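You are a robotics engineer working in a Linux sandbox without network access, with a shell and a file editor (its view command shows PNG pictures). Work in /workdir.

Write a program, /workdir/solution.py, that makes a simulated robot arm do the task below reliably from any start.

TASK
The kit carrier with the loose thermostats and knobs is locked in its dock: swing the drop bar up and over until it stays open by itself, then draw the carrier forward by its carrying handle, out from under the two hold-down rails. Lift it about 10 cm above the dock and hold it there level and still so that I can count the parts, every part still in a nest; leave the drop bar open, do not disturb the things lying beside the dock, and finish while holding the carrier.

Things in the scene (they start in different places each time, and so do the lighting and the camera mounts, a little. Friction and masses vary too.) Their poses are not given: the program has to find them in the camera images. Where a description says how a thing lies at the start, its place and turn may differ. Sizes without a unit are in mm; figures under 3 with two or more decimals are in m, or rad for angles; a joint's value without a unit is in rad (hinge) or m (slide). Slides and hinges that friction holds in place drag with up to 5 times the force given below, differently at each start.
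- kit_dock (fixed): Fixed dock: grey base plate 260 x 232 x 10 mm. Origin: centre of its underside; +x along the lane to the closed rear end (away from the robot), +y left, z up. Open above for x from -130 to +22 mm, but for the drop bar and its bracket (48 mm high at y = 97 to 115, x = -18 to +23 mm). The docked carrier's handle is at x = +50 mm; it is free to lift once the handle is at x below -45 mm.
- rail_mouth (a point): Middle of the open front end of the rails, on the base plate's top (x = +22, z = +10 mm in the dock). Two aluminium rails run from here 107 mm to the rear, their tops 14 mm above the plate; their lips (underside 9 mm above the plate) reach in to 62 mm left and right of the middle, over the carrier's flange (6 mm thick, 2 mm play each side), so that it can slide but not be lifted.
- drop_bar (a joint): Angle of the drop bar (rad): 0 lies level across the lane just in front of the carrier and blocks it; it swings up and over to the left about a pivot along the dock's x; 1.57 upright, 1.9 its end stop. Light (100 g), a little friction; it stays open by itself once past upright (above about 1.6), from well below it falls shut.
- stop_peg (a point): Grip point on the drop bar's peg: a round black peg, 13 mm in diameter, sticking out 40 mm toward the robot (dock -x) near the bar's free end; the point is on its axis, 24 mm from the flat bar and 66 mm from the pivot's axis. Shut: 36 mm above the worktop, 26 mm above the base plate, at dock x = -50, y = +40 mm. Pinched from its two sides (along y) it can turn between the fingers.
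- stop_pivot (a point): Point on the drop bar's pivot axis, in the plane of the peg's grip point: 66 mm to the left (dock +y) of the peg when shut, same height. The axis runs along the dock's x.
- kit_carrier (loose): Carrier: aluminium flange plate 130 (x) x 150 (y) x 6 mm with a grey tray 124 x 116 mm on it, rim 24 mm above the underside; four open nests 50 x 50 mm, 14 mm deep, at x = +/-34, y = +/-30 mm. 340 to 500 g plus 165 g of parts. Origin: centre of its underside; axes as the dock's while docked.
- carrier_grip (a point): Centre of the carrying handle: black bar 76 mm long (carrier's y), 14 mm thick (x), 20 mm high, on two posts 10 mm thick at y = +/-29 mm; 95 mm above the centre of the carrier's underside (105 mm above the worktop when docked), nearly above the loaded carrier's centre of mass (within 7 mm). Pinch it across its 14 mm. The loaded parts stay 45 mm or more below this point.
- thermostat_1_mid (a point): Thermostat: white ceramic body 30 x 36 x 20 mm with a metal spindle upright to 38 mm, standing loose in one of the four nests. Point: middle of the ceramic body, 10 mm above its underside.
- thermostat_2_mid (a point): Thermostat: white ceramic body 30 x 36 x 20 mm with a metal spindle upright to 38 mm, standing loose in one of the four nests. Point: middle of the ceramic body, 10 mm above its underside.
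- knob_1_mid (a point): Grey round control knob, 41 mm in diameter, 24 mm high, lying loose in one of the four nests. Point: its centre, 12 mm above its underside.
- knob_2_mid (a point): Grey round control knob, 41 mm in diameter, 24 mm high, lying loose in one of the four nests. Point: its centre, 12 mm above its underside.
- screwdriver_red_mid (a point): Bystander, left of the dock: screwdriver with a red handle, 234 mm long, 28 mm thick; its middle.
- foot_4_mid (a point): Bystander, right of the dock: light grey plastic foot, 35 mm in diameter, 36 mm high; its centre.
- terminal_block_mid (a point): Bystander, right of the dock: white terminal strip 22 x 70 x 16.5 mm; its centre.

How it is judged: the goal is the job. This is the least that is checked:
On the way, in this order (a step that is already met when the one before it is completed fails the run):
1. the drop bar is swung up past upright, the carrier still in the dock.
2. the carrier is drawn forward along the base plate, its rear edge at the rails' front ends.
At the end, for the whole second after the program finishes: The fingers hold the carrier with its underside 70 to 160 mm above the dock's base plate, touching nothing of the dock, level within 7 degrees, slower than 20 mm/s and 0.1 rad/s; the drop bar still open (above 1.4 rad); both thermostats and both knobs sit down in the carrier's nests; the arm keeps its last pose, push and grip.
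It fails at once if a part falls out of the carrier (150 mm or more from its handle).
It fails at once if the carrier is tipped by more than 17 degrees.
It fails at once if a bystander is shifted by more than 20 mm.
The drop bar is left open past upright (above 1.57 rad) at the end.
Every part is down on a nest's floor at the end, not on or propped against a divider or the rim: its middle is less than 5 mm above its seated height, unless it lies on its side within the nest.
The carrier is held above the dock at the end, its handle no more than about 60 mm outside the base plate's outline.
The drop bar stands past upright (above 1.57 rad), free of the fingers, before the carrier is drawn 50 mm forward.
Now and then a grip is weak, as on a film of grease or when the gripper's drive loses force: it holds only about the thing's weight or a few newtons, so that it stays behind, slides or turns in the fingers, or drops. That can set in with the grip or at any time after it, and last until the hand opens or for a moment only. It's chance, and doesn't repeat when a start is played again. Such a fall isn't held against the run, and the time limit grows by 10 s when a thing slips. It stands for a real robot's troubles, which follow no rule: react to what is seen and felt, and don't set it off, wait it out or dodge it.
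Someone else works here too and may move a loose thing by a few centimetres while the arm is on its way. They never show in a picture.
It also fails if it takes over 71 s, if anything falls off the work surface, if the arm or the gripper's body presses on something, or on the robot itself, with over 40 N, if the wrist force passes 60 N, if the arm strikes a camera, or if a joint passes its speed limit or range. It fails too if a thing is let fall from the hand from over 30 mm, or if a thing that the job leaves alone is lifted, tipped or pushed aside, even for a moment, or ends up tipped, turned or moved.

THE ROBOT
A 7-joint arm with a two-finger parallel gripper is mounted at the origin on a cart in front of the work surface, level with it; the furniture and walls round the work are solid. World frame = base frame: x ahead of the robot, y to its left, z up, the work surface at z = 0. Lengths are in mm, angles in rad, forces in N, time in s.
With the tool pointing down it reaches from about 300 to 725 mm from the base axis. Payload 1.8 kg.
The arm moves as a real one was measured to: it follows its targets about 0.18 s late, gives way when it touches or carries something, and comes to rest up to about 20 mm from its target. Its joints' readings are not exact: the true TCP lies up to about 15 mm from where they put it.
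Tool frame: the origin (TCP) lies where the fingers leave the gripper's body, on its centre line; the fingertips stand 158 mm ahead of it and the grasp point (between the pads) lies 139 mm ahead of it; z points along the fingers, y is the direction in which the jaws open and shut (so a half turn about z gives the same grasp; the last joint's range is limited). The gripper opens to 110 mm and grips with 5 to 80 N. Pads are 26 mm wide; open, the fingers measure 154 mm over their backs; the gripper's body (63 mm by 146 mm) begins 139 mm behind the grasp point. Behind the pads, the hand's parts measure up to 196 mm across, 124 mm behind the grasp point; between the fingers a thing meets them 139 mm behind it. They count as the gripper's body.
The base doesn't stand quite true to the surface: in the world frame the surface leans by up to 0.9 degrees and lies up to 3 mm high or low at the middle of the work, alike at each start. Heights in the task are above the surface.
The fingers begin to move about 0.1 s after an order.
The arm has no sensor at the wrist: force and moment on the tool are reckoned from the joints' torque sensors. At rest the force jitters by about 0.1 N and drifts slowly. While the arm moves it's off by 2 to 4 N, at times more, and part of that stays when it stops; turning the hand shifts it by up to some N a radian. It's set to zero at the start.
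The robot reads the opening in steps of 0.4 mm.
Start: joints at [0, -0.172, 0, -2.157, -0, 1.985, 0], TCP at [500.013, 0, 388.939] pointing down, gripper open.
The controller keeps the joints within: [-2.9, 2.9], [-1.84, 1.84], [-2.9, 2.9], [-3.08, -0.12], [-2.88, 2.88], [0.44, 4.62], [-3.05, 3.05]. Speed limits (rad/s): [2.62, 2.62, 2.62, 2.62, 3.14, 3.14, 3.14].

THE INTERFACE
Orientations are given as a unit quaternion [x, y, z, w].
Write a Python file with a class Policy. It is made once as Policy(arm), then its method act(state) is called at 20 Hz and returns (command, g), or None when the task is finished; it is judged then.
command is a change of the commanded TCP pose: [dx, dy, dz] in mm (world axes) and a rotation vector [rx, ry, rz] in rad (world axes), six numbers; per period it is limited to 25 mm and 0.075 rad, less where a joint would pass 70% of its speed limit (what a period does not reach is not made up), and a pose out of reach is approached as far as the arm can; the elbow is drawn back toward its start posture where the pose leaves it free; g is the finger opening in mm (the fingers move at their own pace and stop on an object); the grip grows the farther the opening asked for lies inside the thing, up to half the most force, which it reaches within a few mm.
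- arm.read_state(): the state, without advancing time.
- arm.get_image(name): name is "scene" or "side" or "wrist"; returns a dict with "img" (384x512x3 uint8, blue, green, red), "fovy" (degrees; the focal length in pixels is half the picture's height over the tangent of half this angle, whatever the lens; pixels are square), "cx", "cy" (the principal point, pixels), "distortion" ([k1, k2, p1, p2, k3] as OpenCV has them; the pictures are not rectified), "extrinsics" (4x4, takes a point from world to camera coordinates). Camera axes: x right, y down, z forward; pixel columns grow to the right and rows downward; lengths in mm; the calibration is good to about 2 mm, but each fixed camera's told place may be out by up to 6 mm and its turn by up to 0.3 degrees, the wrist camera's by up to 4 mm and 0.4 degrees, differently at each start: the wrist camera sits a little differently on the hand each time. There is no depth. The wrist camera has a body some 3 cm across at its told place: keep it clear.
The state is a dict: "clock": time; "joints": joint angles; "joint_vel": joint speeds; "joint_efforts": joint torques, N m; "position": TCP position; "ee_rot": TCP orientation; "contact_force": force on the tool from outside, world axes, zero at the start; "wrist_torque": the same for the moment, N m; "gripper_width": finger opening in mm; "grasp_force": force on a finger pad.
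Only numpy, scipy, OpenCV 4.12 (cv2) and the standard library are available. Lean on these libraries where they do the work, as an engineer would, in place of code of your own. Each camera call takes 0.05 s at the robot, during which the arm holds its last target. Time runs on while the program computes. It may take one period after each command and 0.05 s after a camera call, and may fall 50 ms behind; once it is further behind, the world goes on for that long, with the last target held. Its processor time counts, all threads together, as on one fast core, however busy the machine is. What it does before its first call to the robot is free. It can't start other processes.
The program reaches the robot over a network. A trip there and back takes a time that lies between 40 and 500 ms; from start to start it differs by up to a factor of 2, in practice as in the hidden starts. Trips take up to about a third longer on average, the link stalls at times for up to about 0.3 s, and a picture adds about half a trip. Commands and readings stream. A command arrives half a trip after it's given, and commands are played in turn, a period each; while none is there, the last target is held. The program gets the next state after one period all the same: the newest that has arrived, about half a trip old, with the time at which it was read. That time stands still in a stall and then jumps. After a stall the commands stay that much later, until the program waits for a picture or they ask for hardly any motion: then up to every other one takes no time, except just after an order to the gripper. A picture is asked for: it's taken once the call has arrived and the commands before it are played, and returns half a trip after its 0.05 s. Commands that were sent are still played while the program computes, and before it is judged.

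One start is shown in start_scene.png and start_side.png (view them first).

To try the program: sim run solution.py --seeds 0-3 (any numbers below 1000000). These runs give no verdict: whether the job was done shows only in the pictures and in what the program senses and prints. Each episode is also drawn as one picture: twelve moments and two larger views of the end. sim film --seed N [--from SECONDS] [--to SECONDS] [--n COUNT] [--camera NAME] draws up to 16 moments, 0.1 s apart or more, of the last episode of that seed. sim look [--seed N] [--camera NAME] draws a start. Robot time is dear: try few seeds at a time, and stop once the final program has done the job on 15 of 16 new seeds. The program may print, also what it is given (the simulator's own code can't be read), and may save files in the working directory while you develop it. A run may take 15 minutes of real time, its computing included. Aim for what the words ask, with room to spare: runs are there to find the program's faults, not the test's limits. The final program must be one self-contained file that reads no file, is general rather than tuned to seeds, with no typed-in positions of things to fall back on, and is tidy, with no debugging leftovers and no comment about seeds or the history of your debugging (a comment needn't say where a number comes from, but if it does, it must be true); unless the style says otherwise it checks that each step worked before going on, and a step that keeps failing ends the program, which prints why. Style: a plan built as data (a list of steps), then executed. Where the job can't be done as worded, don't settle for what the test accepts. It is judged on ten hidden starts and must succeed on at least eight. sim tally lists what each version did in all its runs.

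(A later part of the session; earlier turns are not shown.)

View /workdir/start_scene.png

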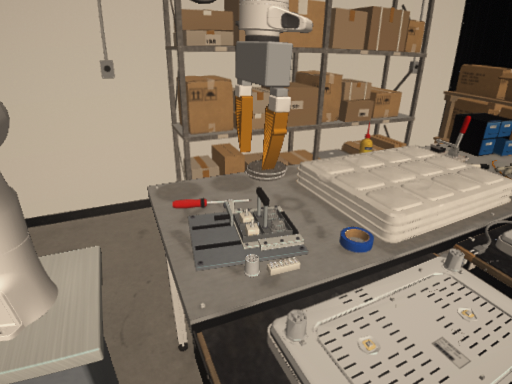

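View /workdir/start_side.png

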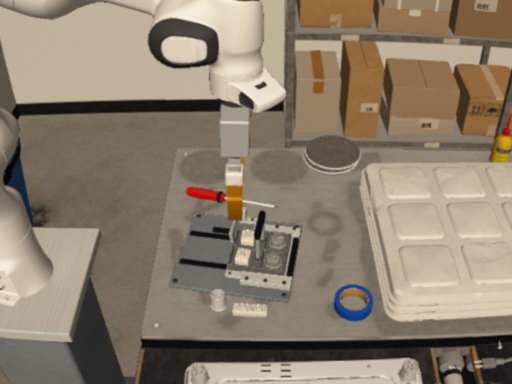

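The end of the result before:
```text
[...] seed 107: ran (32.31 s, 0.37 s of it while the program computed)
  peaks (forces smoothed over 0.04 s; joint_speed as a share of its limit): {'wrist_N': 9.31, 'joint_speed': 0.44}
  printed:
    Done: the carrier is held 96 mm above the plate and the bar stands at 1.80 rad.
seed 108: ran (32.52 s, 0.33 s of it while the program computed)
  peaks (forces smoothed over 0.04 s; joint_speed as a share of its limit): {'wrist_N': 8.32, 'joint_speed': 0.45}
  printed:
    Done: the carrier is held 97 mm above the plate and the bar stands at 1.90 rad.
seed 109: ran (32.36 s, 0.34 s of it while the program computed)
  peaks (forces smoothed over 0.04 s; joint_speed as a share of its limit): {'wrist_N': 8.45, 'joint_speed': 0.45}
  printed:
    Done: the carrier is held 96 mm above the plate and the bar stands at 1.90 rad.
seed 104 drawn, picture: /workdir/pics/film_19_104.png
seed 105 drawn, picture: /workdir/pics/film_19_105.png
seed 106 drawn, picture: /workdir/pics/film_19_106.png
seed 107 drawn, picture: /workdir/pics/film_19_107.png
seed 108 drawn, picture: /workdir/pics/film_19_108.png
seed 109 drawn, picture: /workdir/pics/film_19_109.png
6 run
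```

```bash
cd /workdir; sim run solution.py --seeds 110-115; python3 - <<'E'
import cv2,glob,numpy as np
T=[]
for s in range(100,116):
    i=cv2.imread(glob.glob(f'/workdir/pics/film_*_{s}.png')[0])
    t=np.hstack([i[690:1000,190:560],cv2.resize(i[810:1017,770:1050],(420,310),interpolation=cv2.INTER_CUBIC),cv2.resize(i[90:180,80:210],(260,180)).repeat(1,0).__array__().tolist() and np.vstack([cv2.resize(i[90:180,80:210],(224,155)),cv2.resize(i[540:630,980:1110],(224,155))])])
    cv2.putText(t,str(s),(5,20),0,.7,(0,255,255),2); T.append(t)
for k in (0,1): cv2.imwrite(f'/workdir/pics/end{k}.png',np.vstack([np.hstack(T[k*8+r*2:k*8+r*2+2]) for r in range(4)]))
E
sim tally
```

View /workdir/pics/end0.png

View /workdir/pics/end1.png

```text
seed 110: ran (34.78 s, 0.36 s of it while the program computed)
  peaks (forces smoothed over 0.04 s; joint_speed as a share of its limit): {'wrist_N': 9.94, 'joint_speed': 0.45}
  printed:
    Done: the carrier is held 96 mm above the plate and the bar stands at 1.80 rad.
seed 111: ran (33.74 s, 0.32 s of it while the program computed)
  peaks (forces smoothed over 0.04 s; joint_speed as a share of its limit): {'wrist_N': 8.12, 'joint_speed': 0.44}
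  printed:
    Done: the carrier is held 96 mm above the plate and the bar stands at 1.86 rad.
seed 112: ran (33.77 s, 0.37 s of it while the program computed)
  peaks (forces smoothed over 0.04 s; joint_speed as a share of its limit): {'wrist_N': 9.17, 'joint_speed': 0.46}
  printed:
    Done: the carrier is held 96 mm above the plate and the bar stands at 1.90 rad.
seed 113: ran (33.77 s, 0.35 s of it while the program computed)
  peaks (forces smoothed over 0.04 s; joint_speed as a share of its limit): {'wrist_N': 9.25, 'joint_speed': 0.45}
  printed:
    Done: the carrier is held 95 mm above the plate and the bar stands at 1.84 rad.
seed 114: ran (32.97 s, 0.33 s of it while the program computed)
  peaks (forces smoothed over 0.04 s; joint_speed as a share of its limit): {'wrist_N': 8.69, 'joint_speed': 0.44}
  printed:
    Done: the carrier is held 97 mm above the plate and the bar stands at 1.84 rad.
seed 115: ran (32.49 s, 0.34 s of it while the program computed)
  peaks (forces smoothed over 0.04 s; joint_speed as a share of its limit): {'wrist_N': 9.04, 'joint_speed': 0.43}
  printed:
    Done: the carrier is held 97 mm above the plate and the bar stands at 1.80 rad.
seed 110 drawn, picture: /workdir/pics/film_25_110.png
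seed 111 drawn, picture: /workdir/pics/film_25_111.png
seed 112 drawn, picture: /workdir/pics/film_25_112.png
seed 113 drawn, picture: /workdir/pics/film_25_113.png
seed 114 drawn, picture: /workdir/pics/film_25_114.png
seed 115 drawn, picture: /workdir/pics/film_25_115.png
6 run
version 1, probe.py: 2 runs, on seeds 0-1; peak wrist force 1 N, highest fall 0 mm, largest shift of a thing to be left alone 0 mm
version 2, dev.py: 1 runs, on seeds 0; peak wrist force 10 N, highest fall 0 mm, largest shift of a thing to be left alone 0 mm
version 3, dev.py: 3 runs, on seeds 1-3; peak wrist force 9 N, highest fall 0 mm, largest shift of a thing to be left alone 0 mm
version 4, devA.py: 1 runs, on seeds 21; peak wrist force 10 N, highest fall 69 mm, largest shift of a thing to be left alone 35 mm
version 5, devB.py: 1 runs, on seeds 26; peak wrist force 9 N, highest fall 2 mm, largest shift of a thing to be left alone 0 mm
version 6, devC.py: 1 runs, on seeds 21; peak wrist force 13 N, highest fall 0 mm, largest shift of a thing to be left alone 0 mm
version 7, solution.py as it stands: 16 runs, on seeds 100-115; peak wrist force 10 N, highest fall 0 mm, largest shift of a thing to be left alone 0 mm
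```

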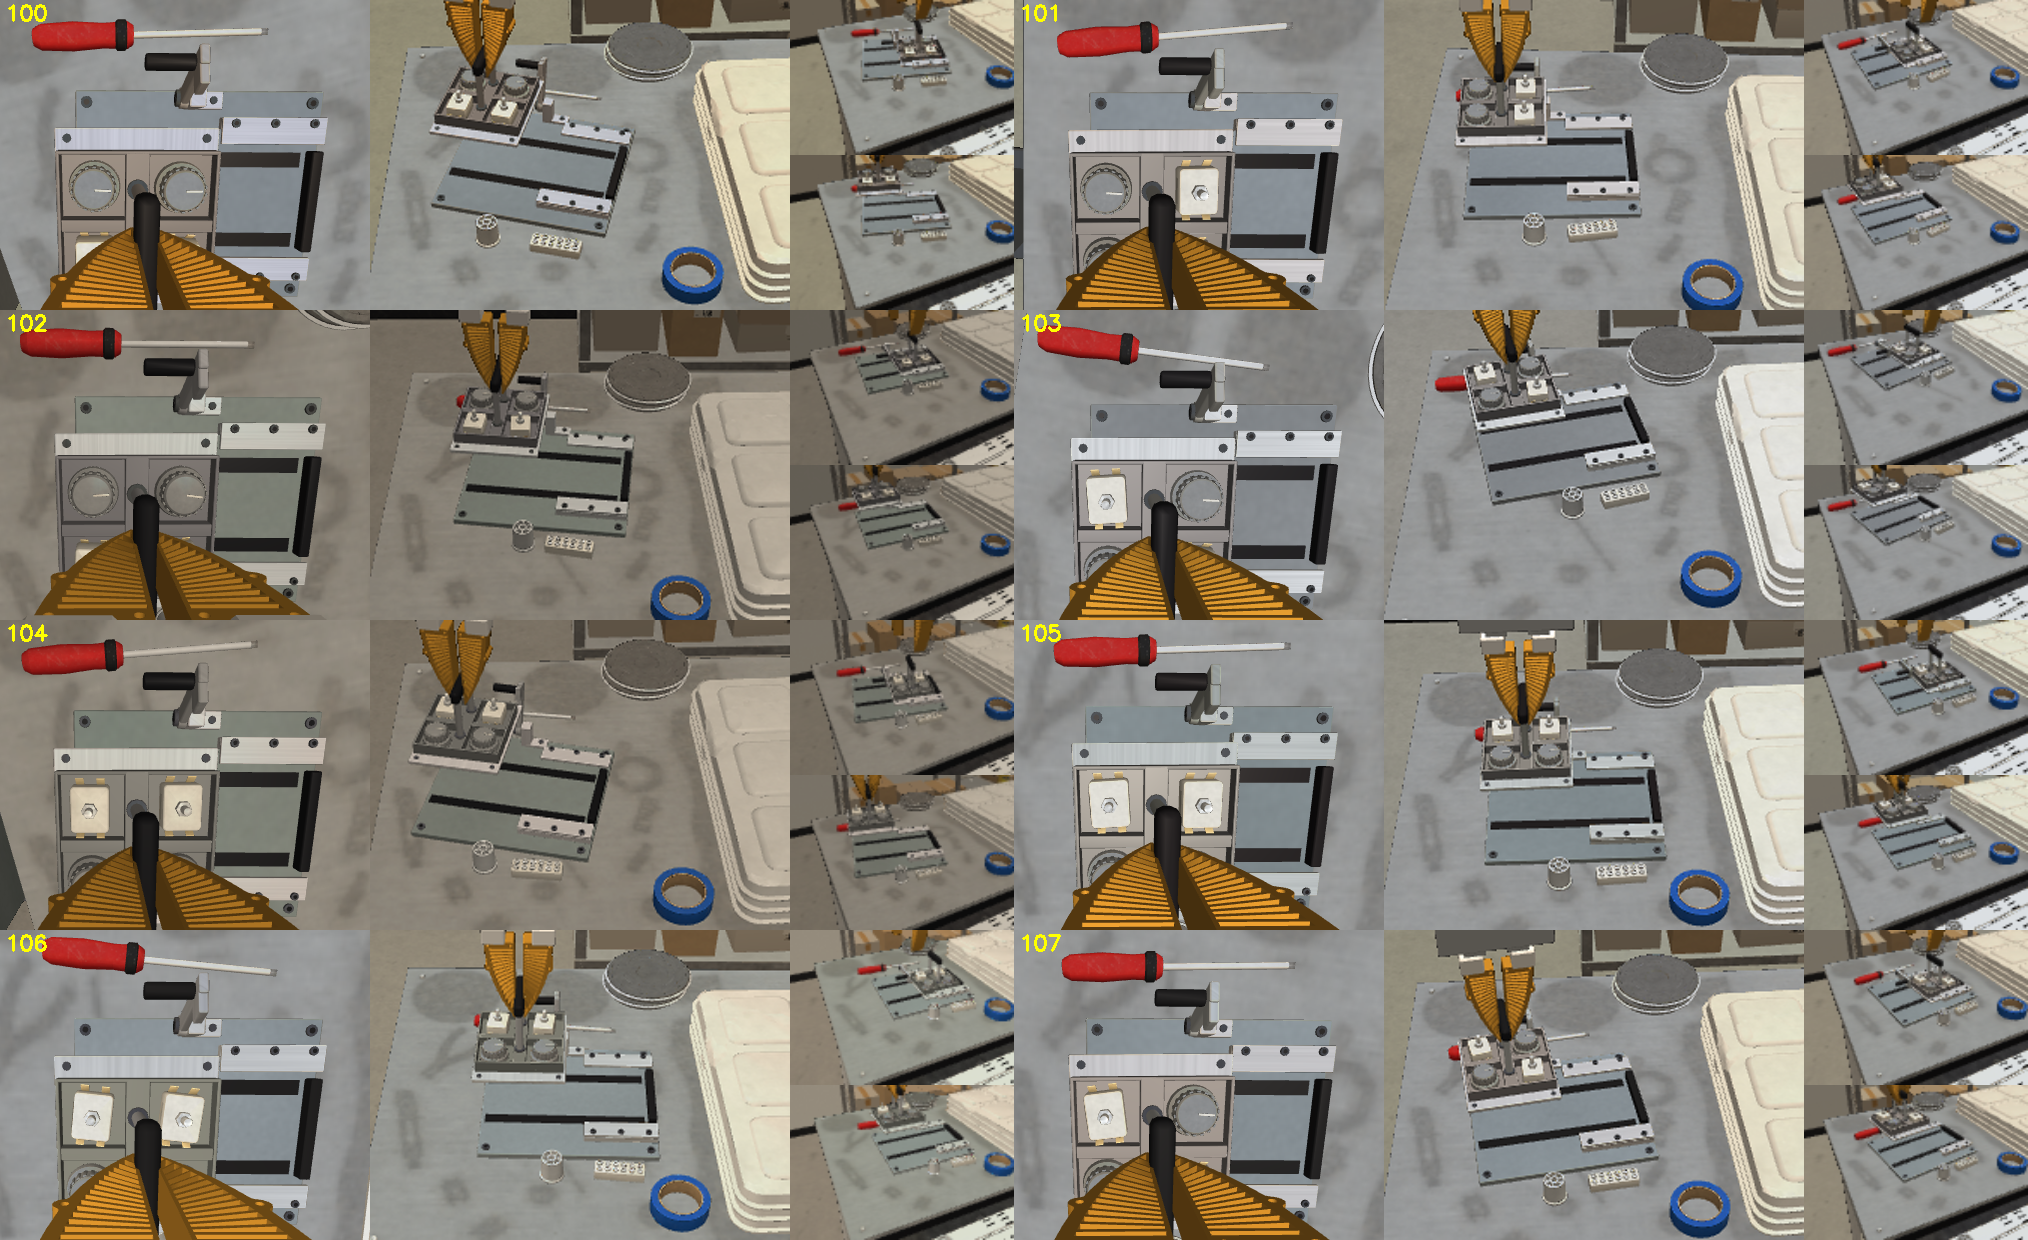

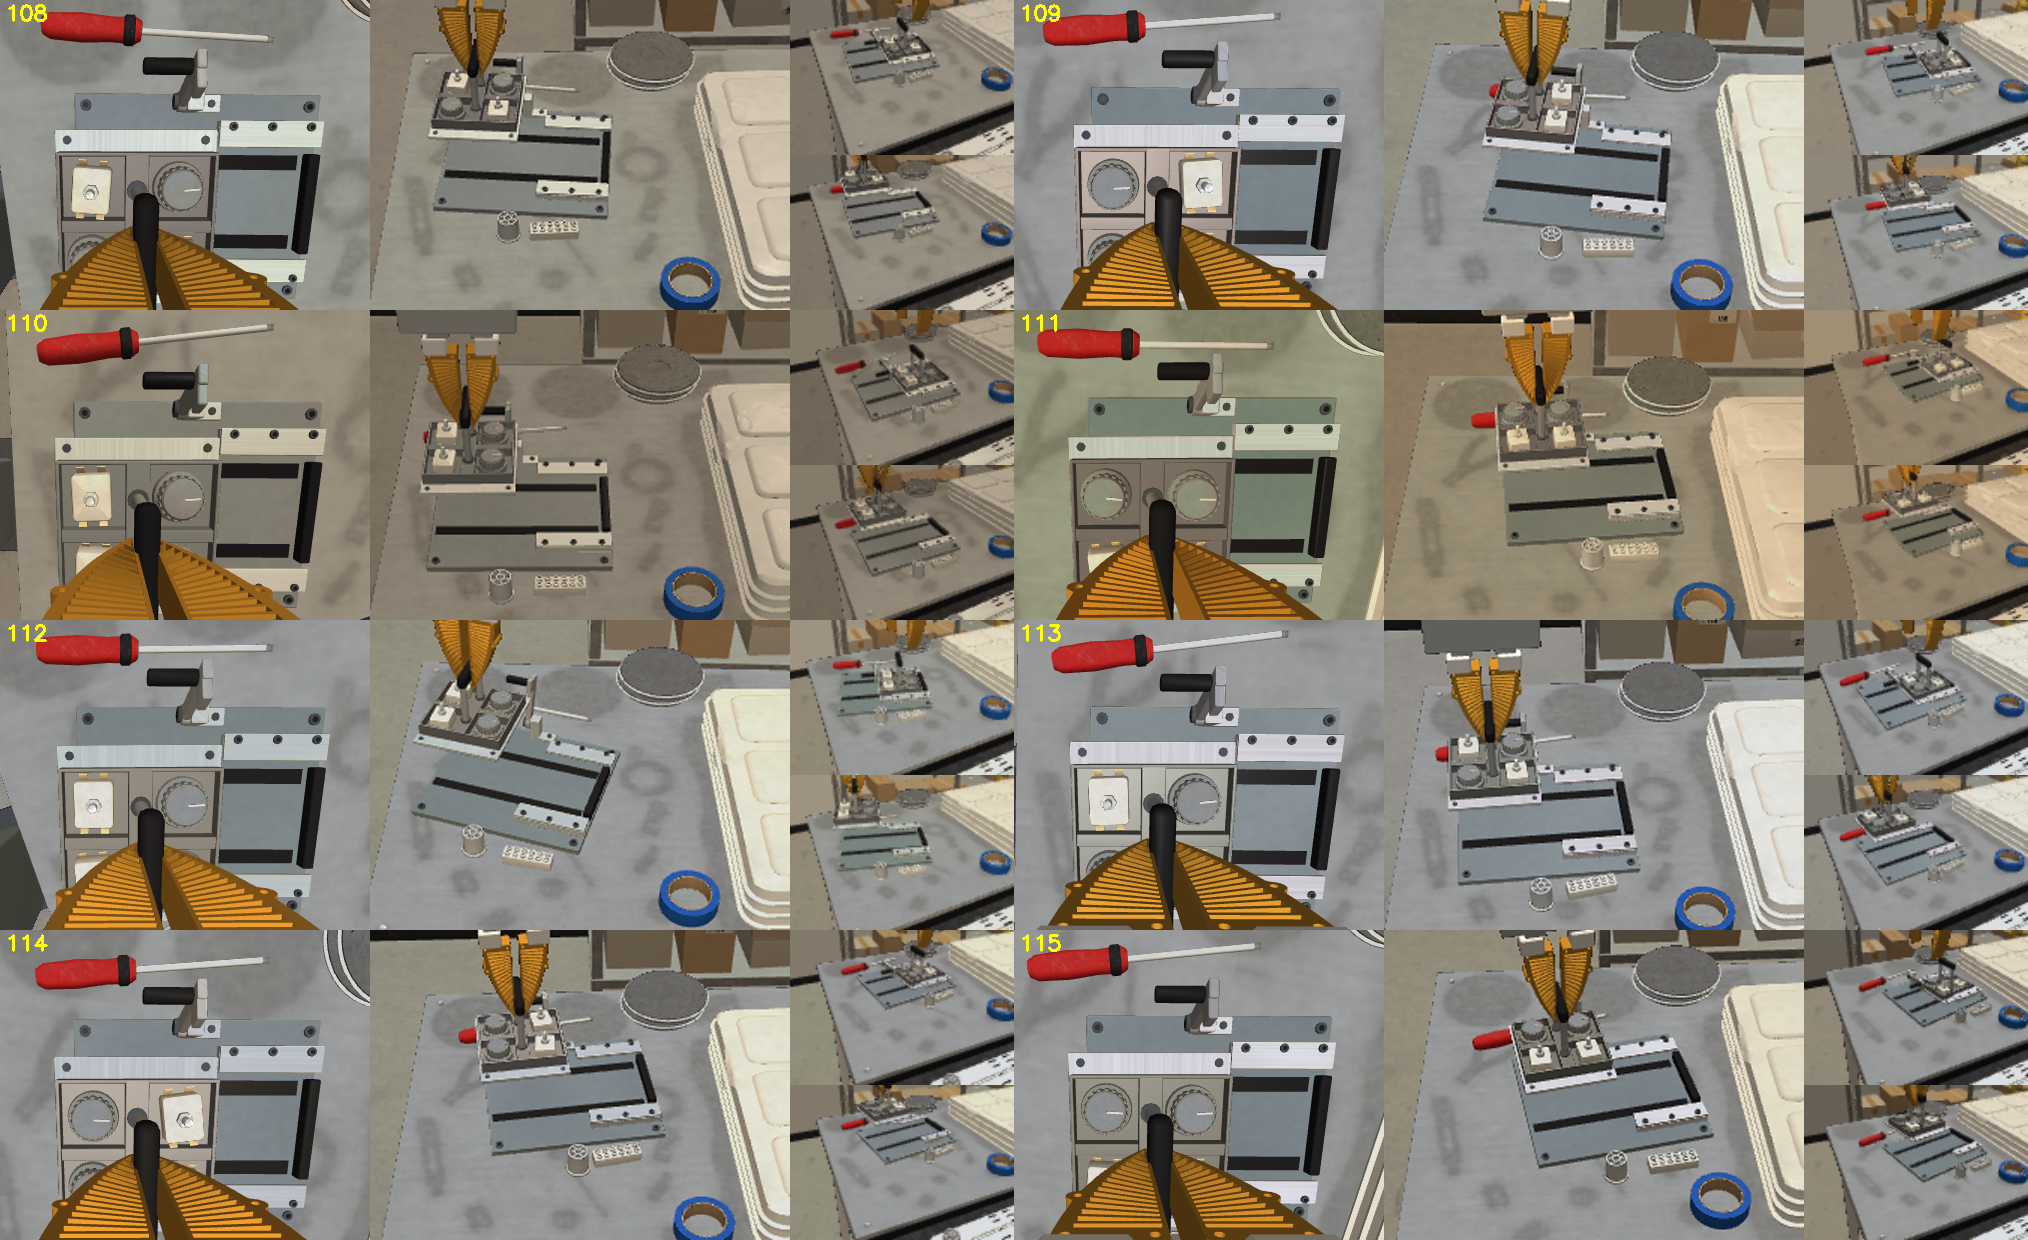

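```bash
cd /workdir; mkdir -p dev && mv probe.py show.py ba.py vis.py t?.py an.py hooks.py sab?.py dev*.py data dev/; rm -rf __pycache__; ls; grep -niE "seed|debug|pickle|[^_.]open\(" solution.py; sim tally | tail -1
```

```text
dev
pics
solution.py
start_scene.png
start_side.png
399:    def open(self, opening):
version 7, solution.py as it stands: 16 runs, on seeds 100-115; peak wrist force 10 N, highest fall 0 mm, largest shift of a thing to be left alone 0 mm
```

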